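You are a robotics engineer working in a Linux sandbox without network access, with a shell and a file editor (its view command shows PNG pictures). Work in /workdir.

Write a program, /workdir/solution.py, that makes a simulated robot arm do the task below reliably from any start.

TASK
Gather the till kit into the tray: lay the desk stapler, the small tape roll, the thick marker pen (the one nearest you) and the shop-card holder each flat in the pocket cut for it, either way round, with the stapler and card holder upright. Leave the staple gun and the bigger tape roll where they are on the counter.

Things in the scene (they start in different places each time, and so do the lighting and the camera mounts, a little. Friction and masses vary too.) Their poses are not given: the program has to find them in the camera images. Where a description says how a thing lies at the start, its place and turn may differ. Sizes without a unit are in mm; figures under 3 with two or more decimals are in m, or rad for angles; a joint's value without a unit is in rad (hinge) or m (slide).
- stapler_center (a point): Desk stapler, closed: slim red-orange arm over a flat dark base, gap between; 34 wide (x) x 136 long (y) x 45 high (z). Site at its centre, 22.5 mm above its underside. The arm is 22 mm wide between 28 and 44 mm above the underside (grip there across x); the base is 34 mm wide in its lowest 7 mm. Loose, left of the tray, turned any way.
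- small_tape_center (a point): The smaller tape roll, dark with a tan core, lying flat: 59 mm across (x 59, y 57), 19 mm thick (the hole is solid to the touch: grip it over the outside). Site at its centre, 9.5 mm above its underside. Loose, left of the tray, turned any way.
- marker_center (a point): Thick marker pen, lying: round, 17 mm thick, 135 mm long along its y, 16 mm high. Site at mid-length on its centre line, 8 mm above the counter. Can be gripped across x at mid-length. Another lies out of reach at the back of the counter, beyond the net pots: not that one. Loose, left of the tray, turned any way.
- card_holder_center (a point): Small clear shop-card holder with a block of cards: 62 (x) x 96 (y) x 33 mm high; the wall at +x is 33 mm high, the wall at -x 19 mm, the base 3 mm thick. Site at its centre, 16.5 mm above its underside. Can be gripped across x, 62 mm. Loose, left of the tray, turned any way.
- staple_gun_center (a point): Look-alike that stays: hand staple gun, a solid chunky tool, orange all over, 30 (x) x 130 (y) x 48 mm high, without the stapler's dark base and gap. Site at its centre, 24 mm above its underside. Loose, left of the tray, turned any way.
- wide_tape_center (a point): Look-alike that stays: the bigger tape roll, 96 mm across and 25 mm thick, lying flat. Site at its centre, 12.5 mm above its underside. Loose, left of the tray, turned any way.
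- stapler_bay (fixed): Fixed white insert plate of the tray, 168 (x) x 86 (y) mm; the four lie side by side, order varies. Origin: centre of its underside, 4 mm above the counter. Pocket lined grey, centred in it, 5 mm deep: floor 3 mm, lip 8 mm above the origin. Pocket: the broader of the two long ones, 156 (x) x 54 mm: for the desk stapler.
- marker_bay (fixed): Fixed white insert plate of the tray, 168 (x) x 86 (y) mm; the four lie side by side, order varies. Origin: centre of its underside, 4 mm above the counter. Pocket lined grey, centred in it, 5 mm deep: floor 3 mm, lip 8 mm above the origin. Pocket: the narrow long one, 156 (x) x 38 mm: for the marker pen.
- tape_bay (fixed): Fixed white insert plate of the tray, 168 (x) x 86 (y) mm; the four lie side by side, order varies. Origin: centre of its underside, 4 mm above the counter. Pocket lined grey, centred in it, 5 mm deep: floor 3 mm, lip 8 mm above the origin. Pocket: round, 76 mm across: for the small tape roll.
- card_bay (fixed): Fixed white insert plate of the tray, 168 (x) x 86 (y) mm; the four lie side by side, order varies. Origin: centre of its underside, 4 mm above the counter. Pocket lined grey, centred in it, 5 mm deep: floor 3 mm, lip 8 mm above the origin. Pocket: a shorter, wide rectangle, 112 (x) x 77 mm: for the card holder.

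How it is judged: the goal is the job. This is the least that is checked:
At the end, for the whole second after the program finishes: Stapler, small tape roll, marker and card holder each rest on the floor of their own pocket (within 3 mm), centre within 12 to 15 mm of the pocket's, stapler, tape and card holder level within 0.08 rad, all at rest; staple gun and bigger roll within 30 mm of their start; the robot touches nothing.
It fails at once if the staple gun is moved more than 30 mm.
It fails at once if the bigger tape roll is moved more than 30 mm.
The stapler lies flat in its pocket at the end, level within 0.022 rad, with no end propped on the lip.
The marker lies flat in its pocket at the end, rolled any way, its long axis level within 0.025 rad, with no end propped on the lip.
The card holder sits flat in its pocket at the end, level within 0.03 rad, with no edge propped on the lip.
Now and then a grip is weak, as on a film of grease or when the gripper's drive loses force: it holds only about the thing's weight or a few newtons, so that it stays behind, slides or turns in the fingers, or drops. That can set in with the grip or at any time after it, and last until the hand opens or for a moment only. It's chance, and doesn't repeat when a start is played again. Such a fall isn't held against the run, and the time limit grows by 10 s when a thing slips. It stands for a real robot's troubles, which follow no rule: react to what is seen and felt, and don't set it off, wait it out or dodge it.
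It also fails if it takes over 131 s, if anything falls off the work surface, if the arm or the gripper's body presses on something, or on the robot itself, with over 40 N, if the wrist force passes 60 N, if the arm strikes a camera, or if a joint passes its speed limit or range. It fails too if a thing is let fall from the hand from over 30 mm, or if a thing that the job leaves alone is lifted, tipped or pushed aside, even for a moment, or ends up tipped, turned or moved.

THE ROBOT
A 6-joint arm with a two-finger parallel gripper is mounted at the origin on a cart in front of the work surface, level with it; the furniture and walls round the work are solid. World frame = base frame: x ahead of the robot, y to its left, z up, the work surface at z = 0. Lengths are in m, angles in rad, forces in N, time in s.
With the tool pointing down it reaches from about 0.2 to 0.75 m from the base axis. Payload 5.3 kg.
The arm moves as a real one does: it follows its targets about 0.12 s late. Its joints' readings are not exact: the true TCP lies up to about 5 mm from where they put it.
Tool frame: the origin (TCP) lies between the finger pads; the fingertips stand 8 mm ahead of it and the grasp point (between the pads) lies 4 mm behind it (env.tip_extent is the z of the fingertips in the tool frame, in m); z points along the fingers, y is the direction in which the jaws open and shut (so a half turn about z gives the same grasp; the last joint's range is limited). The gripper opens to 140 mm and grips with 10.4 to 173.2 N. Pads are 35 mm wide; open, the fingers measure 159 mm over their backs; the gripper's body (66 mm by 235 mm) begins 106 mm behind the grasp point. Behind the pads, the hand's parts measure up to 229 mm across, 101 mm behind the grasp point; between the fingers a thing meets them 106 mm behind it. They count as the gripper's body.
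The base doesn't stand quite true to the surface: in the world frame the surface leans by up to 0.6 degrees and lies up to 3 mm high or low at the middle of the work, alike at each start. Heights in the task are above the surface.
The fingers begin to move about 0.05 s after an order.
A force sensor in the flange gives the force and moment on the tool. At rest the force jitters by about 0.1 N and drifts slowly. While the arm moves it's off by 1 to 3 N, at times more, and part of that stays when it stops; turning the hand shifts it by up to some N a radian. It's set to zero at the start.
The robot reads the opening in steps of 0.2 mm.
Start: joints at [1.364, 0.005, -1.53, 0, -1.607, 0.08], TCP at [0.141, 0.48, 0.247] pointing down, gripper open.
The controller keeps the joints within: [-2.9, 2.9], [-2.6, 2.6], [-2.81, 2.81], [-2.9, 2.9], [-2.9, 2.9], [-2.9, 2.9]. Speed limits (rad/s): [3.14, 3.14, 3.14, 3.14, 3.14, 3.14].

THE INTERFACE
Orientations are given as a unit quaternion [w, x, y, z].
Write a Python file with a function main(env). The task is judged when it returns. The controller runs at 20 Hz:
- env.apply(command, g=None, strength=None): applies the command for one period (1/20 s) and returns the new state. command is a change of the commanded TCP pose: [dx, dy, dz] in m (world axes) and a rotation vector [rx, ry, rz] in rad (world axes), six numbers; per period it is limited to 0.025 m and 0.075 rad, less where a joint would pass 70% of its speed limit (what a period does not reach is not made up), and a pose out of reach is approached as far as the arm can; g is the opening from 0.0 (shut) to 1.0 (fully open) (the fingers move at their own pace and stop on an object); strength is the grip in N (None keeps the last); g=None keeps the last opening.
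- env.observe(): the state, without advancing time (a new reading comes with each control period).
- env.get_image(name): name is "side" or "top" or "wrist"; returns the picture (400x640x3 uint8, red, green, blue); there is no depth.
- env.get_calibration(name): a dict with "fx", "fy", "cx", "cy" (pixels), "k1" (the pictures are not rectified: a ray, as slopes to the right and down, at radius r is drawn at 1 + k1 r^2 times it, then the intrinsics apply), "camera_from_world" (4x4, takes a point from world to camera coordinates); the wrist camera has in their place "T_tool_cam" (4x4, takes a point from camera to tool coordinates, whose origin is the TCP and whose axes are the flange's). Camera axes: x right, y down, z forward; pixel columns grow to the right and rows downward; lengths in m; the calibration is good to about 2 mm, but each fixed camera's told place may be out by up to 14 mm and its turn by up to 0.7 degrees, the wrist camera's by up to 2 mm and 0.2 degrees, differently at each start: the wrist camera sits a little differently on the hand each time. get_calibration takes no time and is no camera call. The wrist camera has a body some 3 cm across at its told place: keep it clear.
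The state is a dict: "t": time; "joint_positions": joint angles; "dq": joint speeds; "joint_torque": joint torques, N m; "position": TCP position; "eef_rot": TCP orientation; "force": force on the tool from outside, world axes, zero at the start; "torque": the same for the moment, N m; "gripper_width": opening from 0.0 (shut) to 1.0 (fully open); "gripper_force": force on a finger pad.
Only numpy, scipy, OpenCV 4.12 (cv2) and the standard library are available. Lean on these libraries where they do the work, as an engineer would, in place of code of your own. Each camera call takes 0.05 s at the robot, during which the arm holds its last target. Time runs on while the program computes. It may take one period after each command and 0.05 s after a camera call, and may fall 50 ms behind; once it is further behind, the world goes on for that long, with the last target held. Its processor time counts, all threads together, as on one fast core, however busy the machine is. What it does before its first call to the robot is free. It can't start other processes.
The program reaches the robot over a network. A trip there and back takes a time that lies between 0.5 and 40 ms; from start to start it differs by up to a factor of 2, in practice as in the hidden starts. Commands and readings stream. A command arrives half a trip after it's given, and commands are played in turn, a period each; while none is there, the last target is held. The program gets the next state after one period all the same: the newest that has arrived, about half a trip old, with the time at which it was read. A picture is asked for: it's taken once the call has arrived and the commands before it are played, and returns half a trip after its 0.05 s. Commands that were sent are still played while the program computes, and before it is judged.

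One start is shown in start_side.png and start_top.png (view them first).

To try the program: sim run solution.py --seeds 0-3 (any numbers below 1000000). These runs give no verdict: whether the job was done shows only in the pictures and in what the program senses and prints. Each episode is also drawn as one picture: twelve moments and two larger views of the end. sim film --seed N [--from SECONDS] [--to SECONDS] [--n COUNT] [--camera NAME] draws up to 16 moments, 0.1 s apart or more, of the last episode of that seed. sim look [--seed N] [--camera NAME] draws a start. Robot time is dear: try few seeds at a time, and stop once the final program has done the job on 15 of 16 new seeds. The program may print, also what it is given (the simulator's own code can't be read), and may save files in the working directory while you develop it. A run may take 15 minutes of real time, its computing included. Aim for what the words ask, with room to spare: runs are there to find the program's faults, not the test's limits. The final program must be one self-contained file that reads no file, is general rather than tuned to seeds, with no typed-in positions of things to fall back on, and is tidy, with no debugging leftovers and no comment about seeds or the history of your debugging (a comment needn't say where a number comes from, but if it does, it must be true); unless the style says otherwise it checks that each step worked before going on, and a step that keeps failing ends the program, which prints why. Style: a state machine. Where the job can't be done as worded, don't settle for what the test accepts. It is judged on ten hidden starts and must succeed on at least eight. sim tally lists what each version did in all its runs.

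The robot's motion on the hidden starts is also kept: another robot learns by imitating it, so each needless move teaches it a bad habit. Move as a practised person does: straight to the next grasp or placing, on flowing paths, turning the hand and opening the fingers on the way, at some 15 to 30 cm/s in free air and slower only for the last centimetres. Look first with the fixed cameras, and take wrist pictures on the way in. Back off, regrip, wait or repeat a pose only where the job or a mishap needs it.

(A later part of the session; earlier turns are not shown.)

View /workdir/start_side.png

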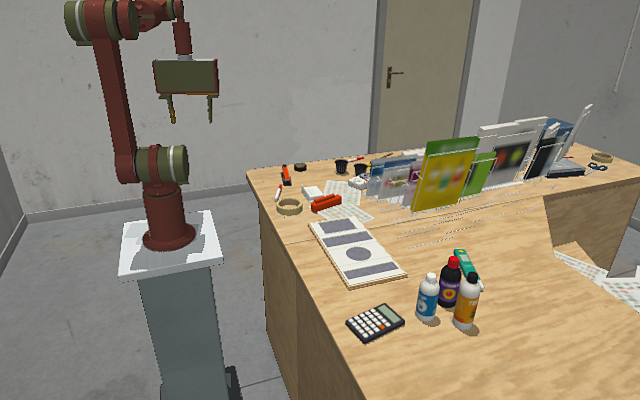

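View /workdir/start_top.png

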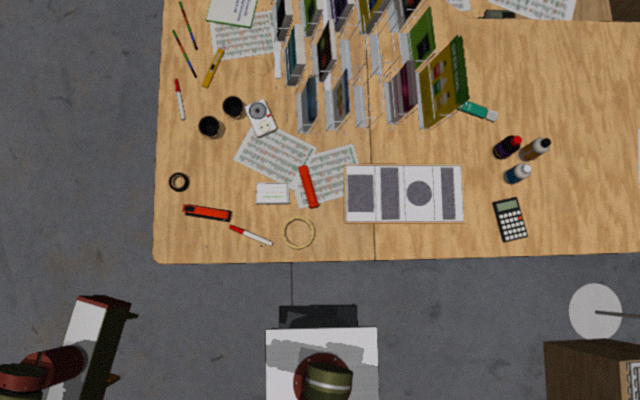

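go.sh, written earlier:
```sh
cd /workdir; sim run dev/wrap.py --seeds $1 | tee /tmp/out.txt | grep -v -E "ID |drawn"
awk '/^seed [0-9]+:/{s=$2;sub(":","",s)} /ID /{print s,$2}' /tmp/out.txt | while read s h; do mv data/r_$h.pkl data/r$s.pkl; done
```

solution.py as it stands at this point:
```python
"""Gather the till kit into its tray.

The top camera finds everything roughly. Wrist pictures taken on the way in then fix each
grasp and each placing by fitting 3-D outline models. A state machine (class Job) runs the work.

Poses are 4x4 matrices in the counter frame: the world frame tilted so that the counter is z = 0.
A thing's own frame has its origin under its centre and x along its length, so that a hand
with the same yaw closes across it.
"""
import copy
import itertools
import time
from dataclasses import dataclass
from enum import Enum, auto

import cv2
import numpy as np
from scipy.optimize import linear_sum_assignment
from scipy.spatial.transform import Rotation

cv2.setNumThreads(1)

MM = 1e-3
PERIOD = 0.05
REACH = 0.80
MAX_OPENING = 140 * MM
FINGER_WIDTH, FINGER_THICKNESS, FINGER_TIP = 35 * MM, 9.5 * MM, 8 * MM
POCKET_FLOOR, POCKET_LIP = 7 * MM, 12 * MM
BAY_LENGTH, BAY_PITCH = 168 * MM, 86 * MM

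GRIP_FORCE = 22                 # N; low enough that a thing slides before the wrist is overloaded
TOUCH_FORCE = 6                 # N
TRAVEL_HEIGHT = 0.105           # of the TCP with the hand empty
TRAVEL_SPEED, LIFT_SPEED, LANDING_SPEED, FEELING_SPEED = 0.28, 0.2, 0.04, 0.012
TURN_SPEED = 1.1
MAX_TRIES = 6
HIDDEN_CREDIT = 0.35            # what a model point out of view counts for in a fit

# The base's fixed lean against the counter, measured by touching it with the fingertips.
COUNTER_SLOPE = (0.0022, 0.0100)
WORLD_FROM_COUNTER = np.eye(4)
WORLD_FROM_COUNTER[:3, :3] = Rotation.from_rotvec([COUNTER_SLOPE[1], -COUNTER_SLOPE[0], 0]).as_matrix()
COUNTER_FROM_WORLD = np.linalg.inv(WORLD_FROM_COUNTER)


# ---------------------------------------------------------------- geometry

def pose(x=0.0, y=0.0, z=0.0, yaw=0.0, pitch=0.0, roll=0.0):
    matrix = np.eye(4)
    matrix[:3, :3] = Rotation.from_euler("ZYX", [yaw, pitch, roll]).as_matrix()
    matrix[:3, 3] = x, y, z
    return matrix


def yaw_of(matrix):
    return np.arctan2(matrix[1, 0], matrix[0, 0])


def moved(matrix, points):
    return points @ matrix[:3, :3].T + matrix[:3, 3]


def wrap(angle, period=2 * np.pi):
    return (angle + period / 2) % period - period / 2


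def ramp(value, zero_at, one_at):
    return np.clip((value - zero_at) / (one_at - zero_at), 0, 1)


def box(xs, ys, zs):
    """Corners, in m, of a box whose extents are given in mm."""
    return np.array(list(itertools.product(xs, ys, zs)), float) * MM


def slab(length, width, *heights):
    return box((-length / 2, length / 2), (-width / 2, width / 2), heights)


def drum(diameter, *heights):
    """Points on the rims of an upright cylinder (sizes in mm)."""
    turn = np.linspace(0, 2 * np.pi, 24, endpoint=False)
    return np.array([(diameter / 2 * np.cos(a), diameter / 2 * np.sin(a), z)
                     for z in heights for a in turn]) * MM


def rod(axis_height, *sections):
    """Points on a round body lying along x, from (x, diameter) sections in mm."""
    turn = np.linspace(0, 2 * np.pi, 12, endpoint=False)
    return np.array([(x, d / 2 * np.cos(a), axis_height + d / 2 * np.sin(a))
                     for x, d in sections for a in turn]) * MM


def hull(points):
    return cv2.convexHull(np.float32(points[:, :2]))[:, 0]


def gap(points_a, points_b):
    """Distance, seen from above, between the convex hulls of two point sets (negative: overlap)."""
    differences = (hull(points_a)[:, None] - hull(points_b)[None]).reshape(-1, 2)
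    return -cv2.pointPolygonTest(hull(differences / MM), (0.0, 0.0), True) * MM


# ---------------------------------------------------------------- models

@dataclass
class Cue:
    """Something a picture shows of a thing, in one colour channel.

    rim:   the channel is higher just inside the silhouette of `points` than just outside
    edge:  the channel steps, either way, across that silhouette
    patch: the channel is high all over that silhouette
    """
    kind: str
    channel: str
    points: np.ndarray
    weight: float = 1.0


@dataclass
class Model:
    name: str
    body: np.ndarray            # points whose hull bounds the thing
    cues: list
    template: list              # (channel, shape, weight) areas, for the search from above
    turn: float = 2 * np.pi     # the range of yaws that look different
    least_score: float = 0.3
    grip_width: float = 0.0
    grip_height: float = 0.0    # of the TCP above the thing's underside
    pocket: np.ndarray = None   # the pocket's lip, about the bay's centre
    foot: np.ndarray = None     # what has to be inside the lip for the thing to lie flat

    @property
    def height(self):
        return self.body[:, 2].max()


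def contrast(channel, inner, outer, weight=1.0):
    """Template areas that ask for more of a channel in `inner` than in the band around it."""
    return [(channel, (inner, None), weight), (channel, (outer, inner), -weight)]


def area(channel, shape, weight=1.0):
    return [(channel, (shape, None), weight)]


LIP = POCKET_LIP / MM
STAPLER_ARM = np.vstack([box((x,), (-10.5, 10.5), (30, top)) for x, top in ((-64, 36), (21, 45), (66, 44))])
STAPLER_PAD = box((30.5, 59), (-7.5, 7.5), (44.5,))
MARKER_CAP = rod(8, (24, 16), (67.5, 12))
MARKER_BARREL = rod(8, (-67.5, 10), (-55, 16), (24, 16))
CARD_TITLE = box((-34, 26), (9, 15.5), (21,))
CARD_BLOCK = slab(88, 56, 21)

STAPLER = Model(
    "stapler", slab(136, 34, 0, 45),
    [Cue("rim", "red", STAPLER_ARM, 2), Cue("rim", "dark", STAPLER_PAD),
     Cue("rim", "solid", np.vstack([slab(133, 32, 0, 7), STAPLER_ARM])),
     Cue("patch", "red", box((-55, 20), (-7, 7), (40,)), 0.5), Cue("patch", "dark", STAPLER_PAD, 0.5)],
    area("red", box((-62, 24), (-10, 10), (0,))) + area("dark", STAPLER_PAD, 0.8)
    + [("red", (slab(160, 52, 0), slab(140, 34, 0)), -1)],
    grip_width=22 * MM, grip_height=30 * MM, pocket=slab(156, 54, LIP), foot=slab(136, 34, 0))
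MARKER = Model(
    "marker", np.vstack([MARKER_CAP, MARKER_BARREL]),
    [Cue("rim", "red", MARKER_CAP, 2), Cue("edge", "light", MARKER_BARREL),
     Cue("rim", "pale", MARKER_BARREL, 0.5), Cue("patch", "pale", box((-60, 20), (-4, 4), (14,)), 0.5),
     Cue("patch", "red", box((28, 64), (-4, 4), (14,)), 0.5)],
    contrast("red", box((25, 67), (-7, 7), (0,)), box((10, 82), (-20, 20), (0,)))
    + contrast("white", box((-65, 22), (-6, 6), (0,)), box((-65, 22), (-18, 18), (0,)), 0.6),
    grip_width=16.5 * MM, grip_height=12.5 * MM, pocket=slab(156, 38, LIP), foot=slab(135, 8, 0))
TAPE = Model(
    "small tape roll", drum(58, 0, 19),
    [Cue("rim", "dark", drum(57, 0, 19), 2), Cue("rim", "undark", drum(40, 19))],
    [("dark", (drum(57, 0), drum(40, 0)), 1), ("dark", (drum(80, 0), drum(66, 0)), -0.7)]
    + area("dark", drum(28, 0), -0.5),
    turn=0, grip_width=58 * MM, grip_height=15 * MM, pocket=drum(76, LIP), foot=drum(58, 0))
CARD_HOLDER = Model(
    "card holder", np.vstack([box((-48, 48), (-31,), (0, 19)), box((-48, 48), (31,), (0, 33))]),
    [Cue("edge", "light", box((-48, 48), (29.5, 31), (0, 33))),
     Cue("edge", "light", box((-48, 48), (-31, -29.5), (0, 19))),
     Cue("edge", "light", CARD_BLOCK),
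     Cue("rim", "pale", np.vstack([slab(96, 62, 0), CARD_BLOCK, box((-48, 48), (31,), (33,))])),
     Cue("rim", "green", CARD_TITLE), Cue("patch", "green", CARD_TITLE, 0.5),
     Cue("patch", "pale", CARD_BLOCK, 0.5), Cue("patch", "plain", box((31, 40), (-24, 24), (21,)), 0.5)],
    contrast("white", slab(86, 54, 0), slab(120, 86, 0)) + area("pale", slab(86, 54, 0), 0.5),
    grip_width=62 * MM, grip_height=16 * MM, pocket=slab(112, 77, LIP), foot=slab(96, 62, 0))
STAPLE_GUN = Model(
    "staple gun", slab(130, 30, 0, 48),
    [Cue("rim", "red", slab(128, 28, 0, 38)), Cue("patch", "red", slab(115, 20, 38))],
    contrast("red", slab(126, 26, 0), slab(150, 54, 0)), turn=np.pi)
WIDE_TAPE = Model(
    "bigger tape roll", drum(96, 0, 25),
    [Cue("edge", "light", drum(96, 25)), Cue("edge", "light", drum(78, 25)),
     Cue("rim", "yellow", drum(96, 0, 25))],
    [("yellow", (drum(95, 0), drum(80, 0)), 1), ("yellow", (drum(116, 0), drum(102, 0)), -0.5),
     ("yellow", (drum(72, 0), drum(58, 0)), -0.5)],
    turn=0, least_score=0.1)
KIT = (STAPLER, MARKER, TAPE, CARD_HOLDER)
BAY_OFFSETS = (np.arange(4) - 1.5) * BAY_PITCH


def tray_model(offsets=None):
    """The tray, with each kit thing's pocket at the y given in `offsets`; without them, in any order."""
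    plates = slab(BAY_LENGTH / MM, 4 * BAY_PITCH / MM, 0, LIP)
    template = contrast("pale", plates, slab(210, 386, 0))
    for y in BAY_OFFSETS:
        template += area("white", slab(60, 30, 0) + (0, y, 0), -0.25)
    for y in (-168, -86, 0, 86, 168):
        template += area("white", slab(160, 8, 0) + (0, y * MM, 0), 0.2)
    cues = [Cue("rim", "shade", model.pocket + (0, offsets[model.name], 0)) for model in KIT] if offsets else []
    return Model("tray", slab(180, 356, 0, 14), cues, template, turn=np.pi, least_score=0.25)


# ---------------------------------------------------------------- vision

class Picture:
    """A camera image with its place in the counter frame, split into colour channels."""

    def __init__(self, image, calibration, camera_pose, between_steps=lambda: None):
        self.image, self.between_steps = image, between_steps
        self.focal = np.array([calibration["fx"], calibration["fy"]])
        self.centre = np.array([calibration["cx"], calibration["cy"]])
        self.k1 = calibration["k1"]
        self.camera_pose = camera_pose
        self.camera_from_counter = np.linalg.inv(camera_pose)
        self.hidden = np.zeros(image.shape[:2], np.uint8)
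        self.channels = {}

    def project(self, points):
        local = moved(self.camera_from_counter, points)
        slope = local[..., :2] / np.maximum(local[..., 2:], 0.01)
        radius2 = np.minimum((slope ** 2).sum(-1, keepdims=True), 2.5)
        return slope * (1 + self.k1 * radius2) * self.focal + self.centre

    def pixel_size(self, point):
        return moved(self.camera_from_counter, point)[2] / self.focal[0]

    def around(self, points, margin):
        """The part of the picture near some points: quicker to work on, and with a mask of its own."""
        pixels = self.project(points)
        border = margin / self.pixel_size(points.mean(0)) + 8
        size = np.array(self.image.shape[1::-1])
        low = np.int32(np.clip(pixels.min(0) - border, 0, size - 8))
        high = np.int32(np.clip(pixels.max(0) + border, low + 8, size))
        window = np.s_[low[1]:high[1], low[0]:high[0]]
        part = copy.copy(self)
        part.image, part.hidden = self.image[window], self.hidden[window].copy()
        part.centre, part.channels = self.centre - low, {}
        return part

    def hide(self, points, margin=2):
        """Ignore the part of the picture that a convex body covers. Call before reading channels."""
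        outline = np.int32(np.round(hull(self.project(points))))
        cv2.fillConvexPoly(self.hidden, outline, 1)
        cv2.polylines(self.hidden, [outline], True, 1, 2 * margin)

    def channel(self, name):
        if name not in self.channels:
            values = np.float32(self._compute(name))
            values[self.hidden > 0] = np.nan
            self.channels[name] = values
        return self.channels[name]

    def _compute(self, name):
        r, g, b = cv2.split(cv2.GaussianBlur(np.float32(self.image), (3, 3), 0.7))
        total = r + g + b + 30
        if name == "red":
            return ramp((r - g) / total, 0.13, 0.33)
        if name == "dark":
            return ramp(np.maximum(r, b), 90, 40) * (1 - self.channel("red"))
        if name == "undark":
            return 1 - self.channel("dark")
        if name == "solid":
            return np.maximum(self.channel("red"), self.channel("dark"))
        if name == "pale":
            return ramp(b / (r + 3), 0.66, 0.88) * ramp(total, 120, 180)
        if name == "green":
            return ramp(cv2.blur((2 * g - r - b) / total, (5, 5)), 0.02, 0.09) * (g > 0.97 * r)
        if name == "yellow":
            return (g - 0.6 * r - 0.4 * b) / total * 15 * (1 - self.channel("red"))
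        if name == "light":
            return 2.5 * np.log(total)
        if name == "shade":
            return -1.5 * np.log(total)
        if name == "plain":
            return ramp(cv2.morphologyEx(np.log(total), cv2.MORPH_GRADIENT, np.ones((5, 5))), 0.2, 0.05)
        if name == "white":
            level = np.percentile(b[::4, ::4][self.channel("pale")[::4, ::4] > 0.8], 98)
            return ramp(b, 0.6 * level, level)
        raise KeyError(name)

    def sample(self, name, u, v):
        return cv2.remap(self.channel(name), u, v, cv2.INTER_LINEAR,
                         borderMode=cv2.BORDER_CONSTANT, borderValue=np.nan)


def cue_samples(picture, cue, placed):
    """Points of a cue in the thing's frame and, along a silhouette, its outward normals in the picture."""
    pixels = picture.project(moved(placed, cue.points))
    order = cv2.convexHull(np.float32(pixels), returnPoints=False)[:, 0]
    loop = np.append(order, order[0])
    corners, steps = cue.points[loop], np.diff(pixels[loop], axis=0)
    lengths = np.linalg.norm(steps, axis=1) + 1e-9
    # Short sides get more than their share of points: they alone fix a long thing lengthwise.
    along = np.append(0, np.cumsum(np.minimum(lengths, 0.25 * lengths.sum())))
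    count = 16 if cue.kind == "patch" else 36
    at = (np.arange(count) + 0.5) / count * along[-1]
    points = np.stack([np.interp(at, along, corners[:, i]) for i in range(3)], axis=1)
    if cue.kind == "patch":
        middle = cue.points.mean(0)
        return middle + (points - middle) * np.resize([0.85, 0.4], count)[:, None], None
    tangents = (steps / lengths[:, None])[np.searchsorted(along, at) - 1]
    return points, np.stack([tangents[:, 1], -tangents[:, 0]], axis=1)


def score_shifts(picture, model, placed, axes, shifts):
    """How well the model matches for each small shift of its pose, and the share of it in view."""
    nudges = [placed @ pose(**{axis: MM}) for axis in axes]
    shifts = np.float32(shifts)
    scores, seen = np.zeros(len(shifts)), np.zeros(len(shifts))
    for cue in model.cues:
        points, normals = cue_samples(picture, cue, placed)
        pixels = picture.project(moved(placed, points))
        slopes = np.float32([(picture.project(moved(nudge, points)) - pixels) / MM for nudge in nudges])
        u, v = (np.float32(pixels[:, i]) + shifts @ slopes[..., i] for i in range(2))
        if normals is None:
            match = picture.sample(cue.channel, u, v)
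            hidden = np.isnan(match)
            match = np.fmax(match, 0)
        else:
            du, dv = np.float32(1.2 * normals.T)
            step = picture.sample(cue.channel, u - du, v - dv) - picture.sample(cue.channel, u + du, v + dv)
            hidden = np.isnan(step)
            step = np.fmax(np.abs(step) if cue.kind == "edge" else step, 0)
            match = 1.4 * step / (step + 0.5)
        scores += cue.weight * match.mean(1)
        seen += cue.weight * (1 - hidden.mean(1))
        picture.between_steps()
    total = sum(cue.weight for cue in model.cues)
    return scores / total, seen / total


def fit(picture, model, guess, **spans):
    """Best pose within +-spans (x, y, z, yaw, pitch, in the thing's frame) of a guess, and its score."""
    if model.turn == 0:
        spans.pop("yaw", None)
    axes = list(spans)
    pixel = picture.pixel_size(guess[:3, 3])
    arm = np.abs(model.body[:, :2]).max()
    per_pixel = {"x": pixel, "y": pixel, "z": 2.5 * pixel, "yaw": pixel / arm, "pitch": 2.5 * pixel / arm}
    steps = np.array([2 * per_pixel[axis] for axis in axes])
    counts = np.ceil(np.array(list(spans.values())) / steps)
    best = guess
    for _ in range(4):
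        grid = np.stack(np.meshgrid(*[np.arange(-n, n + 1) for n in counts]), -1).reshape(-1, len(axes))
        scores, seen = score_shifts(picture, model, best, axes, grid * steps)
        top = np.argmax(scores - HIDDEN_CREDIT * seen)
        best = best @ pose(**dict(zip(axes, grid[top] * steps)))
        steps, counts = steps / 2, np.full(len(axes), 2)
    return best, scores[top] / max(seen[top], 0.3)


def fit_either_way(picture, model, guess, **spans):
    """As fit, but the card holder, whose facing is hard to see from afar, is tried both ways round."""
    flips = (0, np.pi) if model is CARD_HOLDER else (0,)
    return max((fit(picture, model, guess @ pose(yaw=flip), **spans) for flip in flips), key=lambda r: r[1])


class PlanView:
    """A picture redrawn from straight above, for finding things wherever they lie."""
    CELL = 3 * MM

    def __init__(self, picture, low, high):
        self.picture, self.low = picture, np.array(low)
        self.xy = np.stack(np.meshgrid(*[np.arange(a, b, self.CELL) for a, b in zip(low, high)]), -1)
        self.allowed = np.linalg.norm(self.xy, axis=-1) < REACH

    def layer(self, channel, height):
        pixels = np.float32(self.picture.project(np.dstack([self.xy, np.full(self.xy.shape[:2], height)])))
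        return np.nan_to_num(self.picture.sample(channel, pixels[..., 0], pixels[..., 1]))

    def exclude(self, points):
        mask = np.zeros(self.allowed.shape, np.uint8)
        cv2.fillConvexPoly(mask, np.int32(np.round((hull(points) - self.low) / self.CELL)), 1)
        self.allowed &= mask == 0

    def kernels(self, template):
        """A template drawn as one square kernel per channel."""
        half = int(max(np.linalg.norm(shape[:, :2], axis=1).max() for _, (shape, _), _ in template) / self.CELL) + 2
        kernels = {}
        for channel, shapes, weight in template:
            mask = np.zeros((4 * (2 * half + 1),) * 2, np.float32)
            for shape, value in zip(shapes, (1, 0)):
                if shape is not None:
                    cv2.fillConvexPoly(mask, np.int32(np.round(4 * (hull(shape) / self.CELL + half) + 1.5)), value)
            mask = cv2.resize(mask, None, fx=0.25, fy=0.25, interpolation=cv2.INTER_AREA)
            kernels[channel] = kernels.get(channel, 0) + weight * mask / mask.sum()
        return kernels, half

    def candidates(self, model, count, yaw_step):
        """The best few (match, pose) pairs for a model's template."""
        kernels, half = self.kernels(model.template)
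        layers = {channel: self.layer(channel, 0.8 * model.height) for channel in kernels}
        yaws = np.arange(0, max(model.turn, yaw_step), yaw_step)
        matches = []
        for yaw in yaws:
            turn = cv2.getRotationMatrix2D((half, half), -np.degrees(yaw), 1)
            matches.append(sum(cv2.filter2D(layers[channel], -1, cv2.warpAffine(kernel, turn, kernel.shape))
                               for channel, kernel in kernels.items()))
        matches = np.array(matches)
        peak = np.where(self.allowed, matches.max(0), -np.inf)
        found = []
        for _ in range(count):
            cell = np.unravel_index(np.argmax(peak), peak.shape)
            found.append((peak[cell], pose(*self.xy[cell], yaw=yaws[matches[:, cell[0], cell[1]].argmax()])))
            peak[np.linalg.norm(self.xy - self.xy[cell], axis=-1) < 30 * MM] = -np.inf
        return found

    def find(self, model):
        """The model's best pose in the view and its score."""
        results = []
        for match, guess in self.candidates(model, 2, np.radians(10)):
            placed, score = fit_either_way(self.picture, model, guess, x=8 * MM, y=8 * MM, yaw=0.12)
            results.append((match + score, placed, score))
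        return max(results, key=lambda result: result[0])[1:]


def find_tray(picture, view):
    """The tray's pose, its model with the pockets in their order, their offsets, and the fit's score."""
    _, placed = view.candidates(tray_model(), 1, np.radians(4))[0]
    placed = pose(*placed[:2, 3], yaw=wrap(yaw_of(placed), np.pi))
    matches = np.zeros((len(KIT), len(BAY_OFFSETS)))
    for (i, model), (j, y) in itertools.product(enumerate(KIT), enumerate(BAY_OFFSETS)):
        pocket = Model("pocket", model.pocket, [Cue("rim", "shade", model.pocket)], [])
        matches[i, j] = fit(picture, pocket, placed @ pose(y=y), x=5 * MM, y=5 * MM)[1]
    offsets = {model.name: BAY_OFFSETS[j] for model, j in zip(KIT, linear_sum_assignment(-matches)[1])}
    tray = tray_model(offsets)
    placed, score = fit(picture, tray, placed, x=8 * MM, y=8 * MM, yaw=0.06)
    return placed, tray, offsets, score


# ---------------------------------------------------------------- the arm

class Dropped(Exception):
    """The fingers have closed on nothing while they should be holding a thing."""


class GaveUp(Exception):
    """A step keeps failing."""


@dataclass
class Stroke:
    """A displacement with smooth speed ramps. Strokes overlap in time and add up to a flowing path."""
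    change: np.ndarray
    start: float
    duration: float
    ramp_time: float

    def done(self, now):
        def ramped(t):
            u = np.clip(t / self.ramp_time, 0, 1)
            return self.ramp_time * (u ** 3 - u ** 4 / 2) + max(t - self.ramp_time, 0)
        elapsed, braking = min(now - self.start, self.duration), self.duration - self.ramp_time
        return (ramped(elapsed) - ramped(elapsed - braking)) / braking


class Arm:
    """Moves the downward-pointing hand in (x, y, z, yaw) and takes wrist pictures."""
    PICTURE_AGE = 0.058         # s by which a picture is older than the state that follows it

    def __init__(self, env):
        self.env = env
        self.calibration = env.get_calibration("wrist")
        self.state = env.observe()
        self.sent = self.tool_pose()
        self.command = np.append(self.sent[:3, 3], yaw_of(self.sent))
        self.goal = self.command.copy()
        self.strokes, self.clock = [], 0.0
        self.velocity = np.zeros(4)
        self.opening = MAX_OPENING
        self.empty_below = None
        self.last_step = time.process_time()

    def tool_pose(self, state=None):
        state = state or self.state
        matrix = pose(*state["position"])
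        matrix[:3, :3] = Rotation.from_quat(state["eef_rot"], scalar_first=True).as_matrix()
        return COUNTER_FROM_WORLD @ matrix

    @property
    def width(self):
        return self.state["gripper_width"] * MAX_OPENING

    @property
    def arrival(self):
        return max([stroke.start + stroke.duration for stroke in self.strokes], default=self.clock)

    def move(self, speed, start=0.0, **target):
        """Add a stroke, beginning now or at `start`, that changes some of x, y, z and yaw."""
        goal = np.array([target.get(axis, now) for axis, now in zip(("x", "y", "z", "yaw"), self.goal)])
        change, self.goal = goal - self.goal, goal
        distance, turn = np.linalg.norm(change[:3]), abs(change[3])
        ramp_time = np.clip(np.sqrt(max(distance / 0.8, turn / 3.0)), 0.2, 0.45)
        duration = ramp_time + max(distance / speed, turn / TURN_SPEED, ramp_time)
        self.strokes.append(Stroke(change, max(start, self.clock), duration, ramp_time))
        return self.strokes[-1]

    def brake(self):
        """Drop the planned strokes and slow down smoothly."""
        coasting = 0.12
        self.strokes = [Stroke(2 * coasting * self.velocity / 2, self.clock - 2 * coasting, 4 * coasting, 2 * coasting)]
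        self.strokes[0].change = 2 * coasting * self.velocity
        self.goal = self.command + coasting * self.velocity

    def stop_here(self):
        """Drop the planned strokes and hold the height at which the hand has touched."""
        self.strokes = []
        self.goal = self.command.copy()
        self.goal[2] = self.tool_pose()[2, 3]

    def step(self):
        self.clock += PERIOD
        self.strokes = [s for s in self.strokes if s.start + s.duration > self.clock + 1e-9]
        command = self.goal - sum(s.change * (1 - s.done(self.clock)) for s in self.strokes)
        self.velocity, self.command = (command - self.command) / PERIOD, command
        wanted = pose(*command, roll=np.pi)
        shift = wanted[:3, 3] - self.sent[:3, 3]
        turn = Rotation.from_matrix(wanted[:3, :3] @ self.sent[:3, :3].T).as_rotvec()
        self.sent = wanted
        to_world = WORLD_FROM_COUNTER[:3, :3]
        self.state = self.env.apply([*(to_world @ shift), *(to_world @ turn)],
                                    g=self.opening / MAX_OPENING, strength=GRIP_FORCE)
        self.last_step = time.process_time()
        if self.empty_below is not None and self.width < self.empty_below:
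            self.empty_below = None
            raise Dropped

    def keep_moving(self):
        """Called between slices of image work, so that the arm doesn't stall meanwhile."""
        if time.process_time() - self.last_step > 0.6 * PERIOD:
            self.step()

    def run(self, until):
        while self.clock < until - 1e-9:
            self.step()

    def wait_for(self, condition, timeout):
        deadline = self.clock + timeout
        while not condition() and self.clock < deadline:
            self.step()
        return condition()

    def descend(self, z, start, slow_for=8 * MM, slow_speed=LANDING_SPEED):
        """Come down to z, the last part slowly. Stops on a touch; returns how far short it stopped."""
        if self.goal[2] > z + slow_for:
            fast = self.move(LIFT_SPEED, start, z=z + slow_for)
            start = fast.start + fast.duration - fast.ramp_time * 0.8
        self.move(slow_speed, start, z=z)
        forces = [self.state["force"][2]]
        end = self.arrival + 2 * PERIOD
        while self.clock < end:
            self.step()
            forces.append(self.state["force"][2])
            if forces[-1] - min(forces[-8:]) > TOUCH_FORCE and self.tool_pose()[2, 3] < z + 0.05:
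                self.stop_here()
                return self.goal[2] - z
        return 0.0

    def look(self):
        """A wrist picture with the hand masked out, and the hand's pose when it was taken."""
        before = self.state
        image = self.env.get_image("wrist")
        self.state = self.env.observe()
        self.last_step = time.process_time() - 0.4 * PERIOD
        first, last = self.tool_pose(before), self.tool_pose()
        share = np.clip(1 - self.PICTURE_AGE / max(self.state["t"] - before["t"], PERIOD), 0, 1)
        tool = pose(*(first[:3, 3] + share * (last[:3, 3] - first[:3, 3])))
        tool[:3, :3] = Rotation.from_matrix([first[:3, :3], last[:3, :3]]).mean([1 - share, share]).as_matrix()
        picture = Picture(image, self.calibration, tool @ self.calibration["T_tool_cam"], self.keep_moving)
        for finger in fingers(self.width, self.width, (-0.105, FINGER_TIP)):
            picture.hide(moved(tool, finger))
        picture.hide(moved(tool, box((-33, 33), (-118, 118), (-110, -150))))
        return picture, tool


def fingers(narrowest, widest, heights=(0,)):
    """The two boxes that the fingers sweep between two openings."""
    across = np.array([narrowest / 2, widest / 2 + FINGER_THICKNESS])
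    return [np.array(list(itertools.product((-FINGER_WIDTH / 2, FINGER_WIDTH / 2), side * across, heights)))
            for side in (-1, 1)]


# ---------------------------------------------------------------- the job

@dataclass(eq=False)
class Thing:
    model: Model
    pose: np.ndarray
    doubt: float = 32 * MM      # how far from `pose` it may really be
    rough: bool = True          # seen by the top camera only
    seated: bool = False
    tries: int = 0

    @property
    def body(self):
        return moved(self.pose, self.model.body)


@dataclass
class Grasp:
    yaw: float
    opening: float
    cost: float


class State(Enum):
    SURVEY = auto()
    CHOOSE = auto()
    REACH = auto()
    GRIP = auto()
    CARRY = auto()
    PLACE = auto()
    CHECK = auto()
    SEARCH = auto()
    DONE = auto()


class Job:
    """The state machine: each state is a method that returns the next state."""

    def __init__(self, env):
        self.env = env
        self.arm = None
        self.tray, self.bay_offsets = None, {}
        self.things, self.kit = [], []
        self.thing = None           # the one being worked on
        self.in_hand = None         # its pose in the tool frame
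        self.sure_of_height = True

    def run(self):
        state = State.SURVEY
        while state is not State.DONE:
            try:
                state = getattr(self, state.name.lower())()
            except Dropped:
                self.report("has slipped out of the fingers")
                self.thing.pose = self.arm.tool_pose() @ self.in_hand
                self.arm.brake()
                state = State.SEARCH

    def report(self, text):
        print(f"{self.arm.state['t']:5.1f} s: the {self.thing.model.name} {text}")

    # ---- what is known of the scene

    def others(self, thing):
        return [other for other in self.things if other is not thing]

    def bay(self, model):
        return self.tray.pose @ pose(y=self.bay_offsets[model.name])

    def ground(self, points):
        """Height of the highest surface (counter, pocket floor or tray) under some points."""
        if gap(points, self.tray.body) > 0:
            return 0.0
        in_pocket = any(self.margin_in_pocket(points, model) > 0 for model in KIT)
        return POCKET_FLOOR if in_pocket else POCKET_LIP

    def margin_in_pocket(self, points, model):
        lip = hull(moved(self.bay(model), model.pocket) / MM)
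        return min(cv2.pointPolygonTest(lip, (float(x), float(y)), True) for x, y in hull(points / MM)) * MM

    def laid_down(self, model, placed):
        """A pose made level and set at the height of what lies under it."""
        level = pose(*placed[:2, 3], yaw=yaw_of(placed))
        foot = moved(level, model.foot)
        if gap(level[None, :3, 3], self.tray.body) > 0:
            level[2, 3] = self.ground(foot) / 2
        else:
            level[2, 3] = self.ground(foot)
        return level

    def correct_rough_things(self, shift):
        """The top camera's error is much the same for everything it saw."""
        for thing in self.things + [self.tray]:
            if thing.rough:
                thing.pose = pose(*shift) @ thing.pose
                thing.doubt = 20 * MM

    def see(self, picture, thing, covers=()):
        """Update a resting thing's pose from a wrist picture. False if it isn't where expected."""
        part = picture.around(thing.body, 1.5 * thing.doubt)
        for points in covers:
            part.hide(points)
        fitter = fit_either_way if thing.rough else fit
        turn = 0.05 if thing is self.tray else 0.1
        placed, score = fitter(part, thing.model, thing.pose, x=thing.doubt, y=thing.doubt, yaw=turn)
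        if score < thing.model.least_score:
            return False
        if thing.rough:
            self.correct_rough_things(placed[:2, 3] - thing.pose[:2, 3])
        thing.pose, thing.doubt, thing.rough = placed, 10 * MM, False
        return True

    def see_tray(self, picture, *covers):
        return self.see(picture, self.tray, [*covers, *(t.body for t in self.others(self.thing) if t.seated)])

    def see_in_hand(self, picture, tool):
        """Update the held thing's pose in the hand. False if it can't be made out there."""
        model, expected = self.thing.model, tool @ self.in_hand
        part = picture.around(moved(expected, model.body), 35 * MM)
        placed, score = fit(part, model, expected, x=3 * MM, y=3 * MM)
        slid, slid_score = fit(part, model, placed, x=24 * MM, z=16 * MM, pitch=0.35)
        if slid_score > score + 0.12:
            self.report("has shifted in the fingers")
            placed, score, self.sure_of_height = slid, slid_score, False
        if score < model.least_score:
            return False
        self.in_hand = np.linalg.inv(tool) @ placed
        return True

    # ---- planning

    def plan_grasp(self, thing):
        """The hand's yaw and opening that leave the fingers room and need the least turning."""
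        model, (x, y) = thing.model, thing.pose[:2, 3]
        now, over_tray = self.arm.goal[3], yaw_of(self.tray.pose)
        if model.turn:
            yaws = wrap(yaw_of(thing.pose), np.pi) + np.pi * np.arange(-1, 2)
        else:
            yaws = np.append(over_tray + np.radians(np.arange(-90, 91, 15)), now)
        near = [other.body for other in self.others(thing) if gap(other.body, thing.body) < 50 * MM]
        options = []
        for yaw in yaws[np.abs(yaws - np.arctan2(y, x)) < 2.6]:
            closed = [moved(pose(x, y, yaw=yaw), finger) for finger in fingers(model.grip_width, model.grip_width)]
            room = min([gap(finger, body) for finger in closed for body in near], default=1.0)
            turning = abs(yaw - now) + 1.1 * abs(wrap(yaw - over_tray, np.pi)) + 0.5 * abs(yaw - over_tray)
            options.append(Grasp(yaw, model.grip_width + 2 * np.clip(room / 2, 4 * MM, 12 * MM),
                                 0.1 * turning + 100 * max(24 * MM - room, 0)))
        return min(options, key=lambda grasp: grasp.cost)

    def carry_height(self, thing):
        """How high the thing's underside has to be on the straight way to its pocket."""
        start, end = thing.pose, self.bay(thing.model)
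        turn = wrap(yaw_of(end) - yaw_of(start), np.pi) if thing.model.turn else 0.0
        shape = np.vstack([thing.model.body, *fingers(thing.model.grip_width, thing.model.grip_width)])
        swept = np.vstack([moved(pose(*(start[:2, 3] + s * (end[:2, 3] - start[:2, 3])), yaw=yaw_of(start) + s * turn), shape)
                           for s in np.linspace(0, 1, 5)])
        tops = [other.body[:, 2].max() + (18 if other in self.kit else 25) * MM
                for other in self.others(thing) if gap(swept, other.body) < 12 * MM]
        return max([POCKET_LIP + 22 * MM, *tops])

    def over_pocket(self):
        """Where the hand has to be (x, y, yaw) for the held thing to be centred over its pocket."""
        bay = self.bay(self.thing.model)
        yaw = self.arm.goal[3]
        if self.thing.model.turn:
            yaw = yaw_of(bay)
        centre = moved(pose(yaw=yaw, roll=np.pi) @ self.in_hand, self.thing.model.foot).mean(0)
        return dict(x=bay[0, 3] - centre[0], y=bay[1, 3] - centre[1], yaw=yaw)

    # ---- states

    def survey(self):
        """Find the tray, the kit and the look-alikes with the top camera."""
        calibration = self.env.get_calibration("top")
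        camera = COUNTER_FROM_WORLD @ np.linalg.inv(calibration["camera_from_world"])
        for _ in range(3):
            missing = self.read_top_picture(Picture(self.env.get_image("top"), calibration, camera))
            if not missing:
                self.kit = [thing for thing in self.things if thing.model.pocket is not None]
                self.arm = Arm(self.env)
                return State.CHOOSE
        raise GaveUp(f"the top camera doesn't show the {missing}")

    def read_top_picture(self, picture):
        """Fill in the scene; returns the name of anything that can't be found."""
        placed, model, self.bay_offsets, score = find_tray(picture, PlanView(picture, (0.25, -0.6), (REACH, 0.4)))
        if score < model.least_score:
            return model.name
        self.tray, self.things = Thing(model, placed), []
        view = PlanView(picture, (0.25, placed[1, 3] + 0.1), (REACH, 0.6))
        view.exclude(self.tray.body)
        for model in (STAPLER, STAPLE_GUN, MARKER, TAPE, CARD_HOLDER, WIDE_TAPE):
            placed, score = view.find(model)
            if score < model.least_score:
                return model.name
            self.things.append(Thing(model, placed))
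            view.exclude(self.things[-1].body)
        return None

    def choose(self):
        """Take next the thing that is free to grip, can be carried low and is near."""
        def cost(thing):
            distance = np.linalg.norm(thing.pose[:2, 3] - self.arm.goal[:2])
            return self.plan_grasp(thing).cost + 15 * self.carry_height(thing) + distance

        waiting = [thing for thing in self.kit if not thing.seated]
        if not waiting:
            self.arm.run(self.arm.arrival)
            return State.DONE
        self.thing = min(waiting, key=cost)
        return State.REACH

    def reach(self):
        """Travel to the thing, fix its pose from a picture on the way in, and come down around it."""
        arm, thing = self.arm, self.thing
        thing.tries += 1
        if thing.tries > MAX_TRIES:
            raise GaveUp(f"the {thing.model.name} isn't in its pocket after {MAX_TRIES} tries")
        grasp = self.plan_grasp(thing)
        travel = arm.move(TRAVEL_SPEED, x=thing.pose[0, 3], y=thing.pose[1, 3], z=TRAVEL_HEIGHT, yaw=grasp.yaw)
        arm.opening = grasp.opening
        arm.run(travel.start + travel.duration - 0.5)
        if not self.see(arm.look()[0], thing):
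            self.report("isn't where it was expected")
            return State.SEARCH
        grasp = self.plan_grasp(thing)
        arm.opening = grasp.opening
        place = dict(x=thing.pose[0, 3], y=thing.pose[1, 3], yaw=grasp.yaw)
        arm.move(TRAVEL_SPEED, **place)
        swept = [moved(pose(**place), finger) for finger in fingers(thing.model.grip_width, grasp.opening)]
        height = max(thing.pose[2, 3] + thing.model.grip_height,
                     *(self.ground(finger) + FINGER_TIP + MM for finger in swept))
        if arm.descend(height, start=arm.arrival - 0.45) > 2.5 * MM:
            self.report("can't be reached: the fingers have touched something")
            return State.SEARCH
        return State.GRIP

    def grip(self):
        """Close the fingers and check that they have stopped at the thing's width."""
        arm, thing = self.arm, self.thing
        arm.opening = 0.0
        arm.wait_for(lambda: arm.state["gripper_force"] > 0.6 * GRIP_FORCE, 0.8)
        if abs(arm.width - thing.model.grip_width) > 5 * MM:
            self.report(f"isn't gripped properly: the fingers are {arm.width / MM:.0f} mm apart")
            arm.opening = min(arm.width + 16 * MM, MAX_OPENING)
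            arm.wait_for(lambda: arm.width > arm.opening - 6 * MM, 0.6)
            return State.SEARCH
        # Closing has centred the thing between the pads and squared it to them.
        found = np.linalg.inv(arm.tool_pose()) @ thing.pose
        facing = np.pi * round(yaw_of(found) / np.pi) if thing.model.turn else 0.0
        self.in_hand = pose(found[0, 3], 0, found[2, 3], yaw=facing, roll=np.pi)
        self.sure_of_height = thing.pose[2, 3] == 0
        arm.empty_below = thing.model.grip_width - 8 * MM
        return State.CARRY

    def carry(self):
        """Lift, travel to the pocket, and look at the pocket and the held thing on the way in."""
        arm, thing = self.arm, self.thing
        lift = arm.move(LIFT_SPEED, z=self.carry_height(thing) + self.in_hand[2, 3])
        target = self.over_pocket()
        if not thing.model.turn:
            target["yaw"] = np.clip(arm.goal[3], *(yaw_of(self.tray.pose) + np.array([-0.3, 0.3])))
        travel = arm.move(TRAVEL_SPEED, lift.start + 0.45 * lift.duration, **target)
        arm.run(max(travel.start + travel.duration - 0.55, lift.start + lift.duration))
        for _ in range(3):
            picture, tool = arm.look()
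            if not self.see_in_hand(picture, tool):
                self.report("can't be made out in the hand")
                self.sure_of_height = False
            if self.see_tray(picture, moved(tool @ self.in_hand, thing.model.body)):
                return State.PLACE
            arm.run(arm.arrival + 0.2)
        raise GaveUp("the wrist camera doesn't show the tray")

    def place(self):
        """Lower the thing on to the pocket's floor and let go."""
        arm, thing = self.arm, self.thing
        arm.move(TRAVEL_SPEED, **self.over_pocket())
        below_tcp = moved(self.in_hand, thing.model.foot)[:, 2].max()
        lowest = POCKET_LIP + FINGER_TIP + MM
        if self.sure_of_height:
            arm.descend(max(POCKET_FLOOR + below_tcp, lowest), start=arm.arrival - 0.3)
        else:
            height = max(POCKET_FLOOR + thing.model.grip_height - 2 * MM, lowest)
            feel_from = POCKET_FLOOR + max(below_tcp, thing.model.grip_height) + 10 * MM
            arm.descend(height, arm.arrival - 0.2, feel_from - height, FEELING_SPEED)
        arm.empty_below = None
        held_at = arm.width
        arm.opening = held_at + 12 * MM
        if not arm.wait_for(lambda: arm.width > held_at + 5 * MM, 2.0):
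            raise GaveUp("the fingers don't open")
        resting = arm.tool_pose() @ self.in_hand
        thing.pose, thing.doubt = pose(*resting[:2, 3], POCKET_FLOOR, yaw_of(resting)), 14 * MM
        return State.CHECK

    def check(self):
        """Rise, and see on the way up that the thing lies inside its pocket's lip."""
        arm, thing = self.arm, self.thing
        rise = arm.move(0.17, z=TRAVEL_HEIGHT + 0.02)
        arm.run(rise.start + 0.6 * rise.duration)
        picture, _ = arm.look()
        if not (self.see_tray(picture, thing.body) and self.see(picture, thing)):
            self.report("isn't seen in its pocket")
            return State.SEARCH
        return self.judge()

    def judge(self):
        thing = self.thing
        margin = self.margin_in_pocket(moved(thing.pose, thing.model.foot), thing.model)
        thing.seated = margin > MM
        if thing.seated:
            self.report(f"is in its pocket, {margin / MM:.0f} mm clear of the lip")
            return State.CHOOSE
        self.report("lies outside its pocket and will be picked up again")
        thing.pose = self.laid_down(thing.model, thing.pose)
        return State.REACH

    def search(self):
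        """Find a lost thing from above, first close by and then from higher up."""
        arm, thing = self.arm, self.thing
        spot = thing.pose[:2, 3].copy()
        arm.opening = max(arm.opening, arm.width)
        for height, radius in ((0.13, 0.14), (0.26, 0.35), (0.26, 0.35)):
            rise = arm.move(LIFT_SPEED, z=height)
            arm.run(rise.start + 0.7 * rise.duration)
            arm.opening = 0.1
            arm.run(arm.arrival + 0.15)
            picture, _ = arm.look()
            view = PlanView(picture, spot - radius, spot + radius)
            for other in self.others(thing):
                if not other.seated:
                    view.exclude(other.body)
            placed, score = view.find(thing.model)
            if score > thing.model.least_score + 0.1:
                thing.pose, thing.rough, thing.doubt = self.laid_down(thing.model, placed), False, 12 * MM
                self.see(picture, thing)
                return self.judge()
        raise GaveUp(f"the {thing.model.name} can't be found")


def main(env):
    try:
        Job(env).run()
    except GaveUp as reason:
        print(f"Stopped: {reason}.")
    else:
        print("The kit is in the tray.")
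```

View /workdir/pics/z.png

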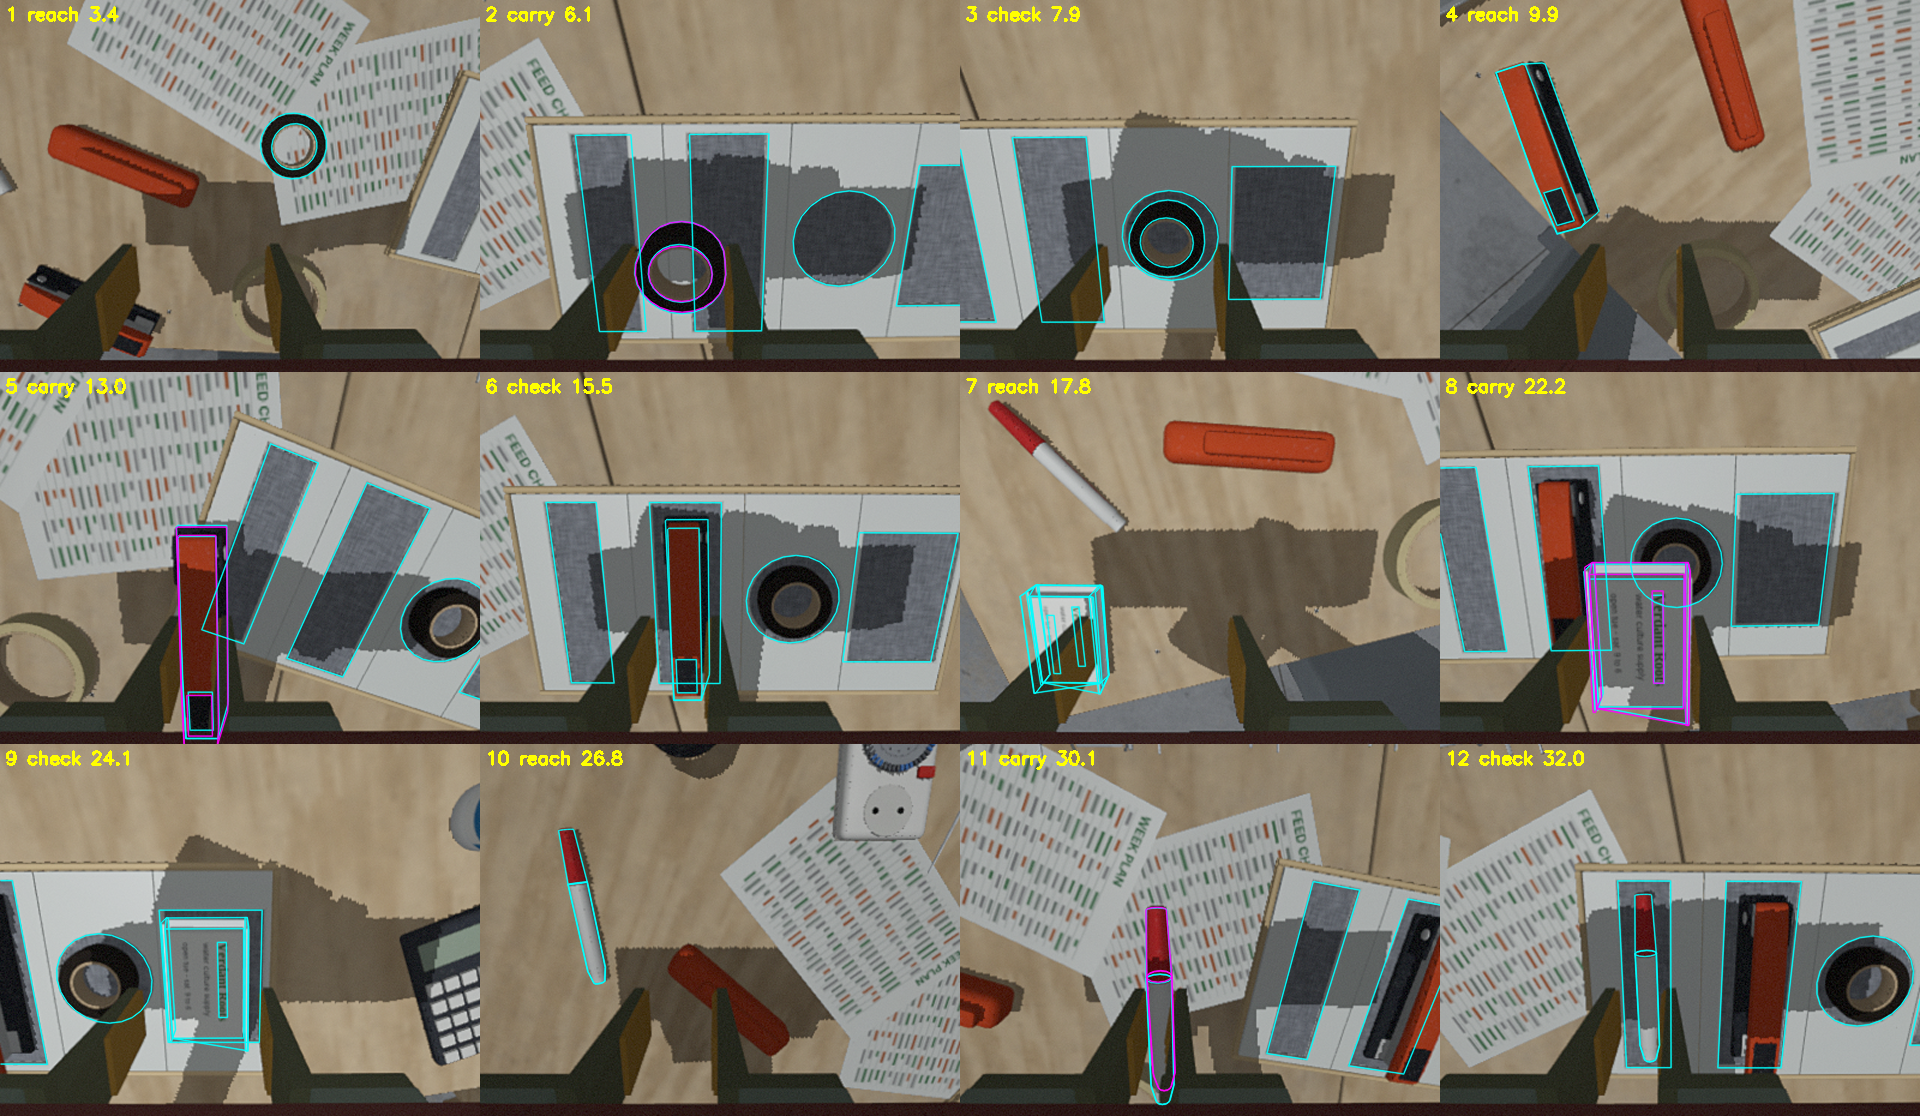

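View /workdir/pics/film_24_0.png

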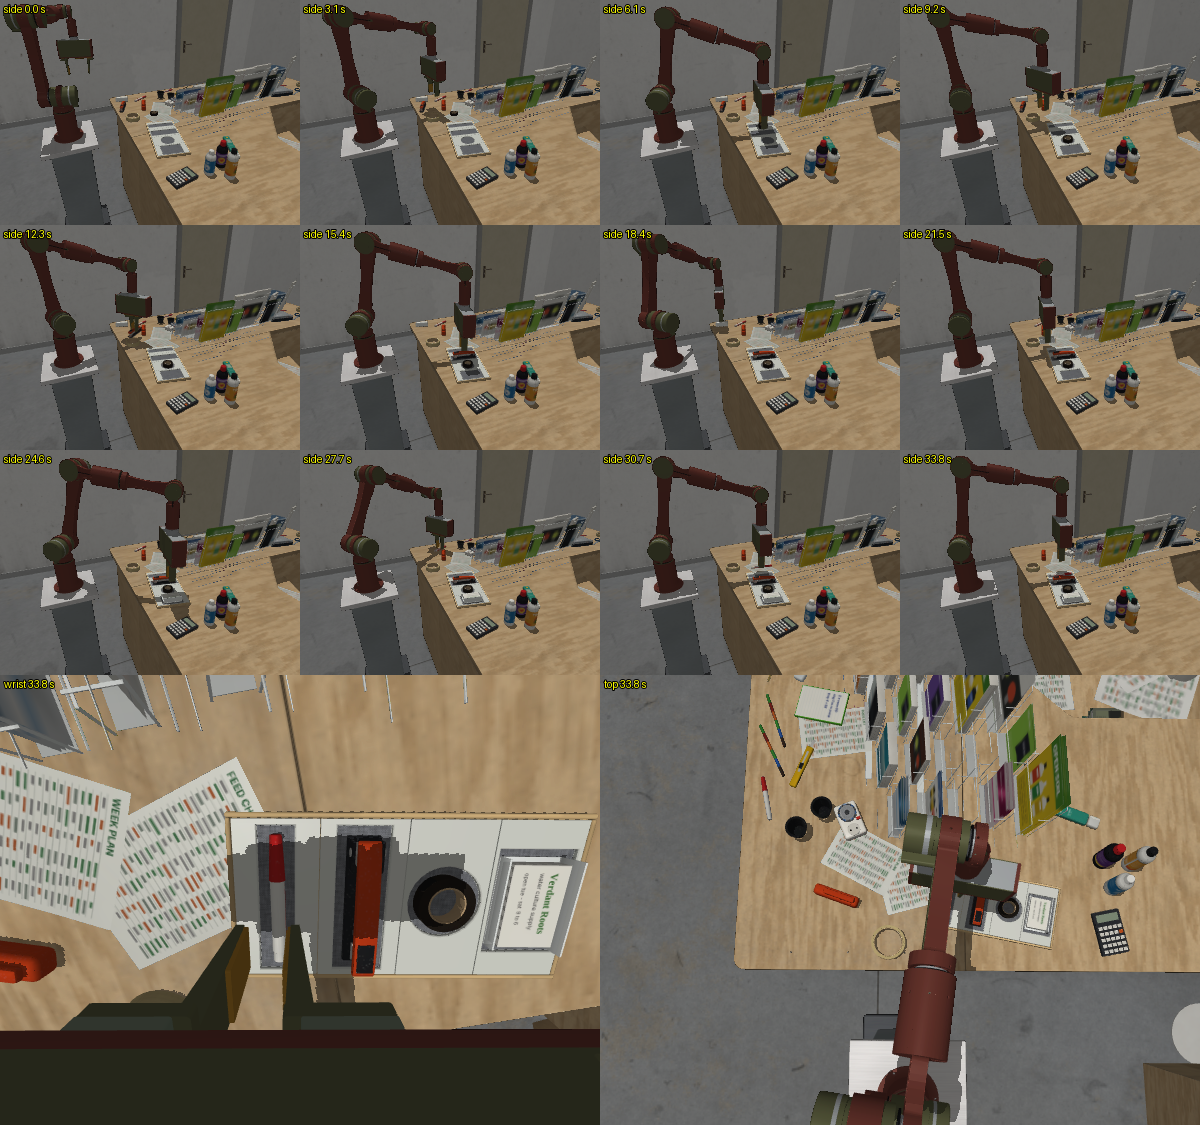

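```bash
cd /workdir; cat > dev/ed.py <<'E'
s=open('/workdir/solution.py').read()
def rep(a,b):
    global s
    assert s.count(a)==1,(s.count(a),a)
    s=s.replace(a,b)
def between(a,b,new):
    global s
    i=s.index(a); j=s.index(b,i); s=s[:i]+new+s[j:]
def save(): open('/workdir/solution.py','w').write(s)
E
cd dev; python3 - <<'E'
from ed import *
between("        coasting = 0.12\n","    def stop_here",'''        ramp_time = 0.25
        change = self.velocity * ramp_time
        self.strokes = [Stroke(change, self.clock - ramp_time, 2 * ramp_time, ramp_time)]   # its second half
        self.goal = self.command + change / 2

''')
rep('''        picture.hide(moved(tool, box((-33, 33), (-118, 118), (-110, -150))))
''','''        for side in (-1, 1):
            picture.hide(moved(tool, box((-33, 33), (side * self.width / 2 / MM, side * 118), (-110, -125))))
        picture.hide(moved(tool, box((-33, 33), (-118, 118), (-120, -150))))
''')
rep("travel.duration - 0.5)","travel.duration - 0.35)")
rep("travel.duration - 0.55,","travel.duration - 0.35,")
rep("held_at + 12 * MM","held_at + 15 * MM")
rep("""        if slid_score > score + 0.12:
""","""        movement = np.linalg.norm(moved(slid, model.body) - moved(expected, model.body), axis=1).max()
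        if slid_score > score + 0.12 and movement > 9 * MM:
""")
save()
E
bash go.sh 2-9
```

```text
seed 2: ran (32.32 s, 1.01 s of it while the program computed)
  peaks (forces smoothed over 0.04 s; joint_speed as a share of its limit): {'wrist_N': 25.11, 'joint_speed': 0.48}
  printed:
      7.7 s: the stapler is in its pocket, 9 mm clear of the lip
     15.5 s: the small tape roll is in its pocket, 7 mm clear of the lip
     22.1 s: the card holder is in its pocket, 7 mm clear of the lip
     30.6 s: the marker is in its pocket, 10 mm clear of the lip
    The kit is in the tray.
seed 3: ran (32.87 s, 1.22 s of it while the program computed)
  peaks (forces smoothed over 0.04 s; joint_speed as a share of its limit): {'wrist_N': 6.05, 'joint_speed': 0.42}
  printed:
      8.6 s: the marker is in its pocket, 9 mm clear of the lip
     15.2 s: the small tape roll is in its pocket, 8 mm clear of the lip
     22.8 s: the stapler is in its pocket, 7 mm clear of the lip
     31.2 s: the card holder is in its pocket, 6 mm clear of the lip
    The kit is in the tray.
seed 4: ran (30.87 s, 1.06 s of it while the program computed)
  peaks (forces smoothed over 0.04 s; joint_speed as a share of its limit): {'wrist_N': 6.88, 'joint_speed': 0.4}
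  printed:
      8.0 s: the card holder is in its pocket, 4 mm clear of the lip
     14.0 s: the small tape roll is in its pocket, 8 mm clear of the lip
     21.0 s: the marker is in its pocket, 10 mm clear of the lip
     29.3 s: the stapler is in its pocket, 9 mm clear of the lip
    The kit is in the tray.
seed 5: ran (32.34 s, 1.05 s of it while the program computed)
  peaks (forces smoothed over 0.04 s; joint_speed as a share of its limit): {'wrist_N': 30.38, 'joint_speed': 0.27}
  printed:
      8.0 s: the stapler is in its pocket, 6 mm clear of the lip
     14.4 s: the card holder is in its pocket, 7 mm clear of the lip
     22.2 s: the small tape roll is in its pocket, 6 mm clear of the lip
     30.7 s: the marker is in its pocket, 9 mm clear of the lip
    The kit is in the tray.
seed 6: ran (32.66 s, 1.04 s of it while the program computed)
  peaks (forces smoothed over 0.04 s; joint_speed as a share of its limit): {'wrist_N': 5.65, 'joint_speed': 0.19}
  printed:
      8.3 s: the stapler is in its pocket, 7 mm clear of the lip
     16.1 s: the small tape roll is in its pocket, 5 mm clear of the lip
     23.5 s: the marker is in its pocket, 10 mm clear of the lip
     31.0 s: the card holder is in its pocket, 6 mm clear of the lip
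    The kit is in the tray.
seed 7: ran (33.01 s, 1.07 s of it while the program computed)
  peaks (forces smoothed over 0.04 s; joint_speed as a share of its limit): {'wrist_N': 5.96, 'joint_speed': 0.33}
  printed:
      8.0 s: the marker is in its pocket, 7 mm clear of the lip
     15.7 s: the small tape roll is in its pocket, 6 mm clear of the lip
     23.1 s: the stapler is in its pocket, 7 mm clear of the lip
     31.3 s: the card holder is in its pocket, 6 mm clear of the lip
    The kit is in the tray.
seed 8: ran (31.69 s, 0.98 s of it while the program computed)
  peaks (forces smoothed over 0.04 s; joint_speed as a share of its limit): {'wrist_N': 21.56, 'joint_speed': 0.53}
  printed:
      8.5 s: the marker is in its pocket, 7 mm clear of the lip
     15.1 s: the card holder is in its pocket, 3 mm clear of the lip
     22.5 s: the stapler is in its pocket, 7 mm clear of the lip
     30.1 s: the small tape roll is in its pocket, 8 mm clear of the lip
    The kit is in the tray.
seed 9: ran (31.72 s, 0.97 s of it while the program computed)
  peaks (forces smoothed over 0.04 s; joint_speed as a share of its limit): {'wrist_N': 12.5, 'joint_speed': 0.24}
  printed:
      7.7 s: the small tape roll is in its pocket, 8 mm clear of the lip
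     14.2 s: the stapler is in its pocket, 8 mm clear of the lip
     21.3 s: the card holder is in its pocket, 6 mm clear of the lip
     30.1 s: the marker is in its pocket, 10 mm clear of the lip
    The kit is in the tray.
8 run
```

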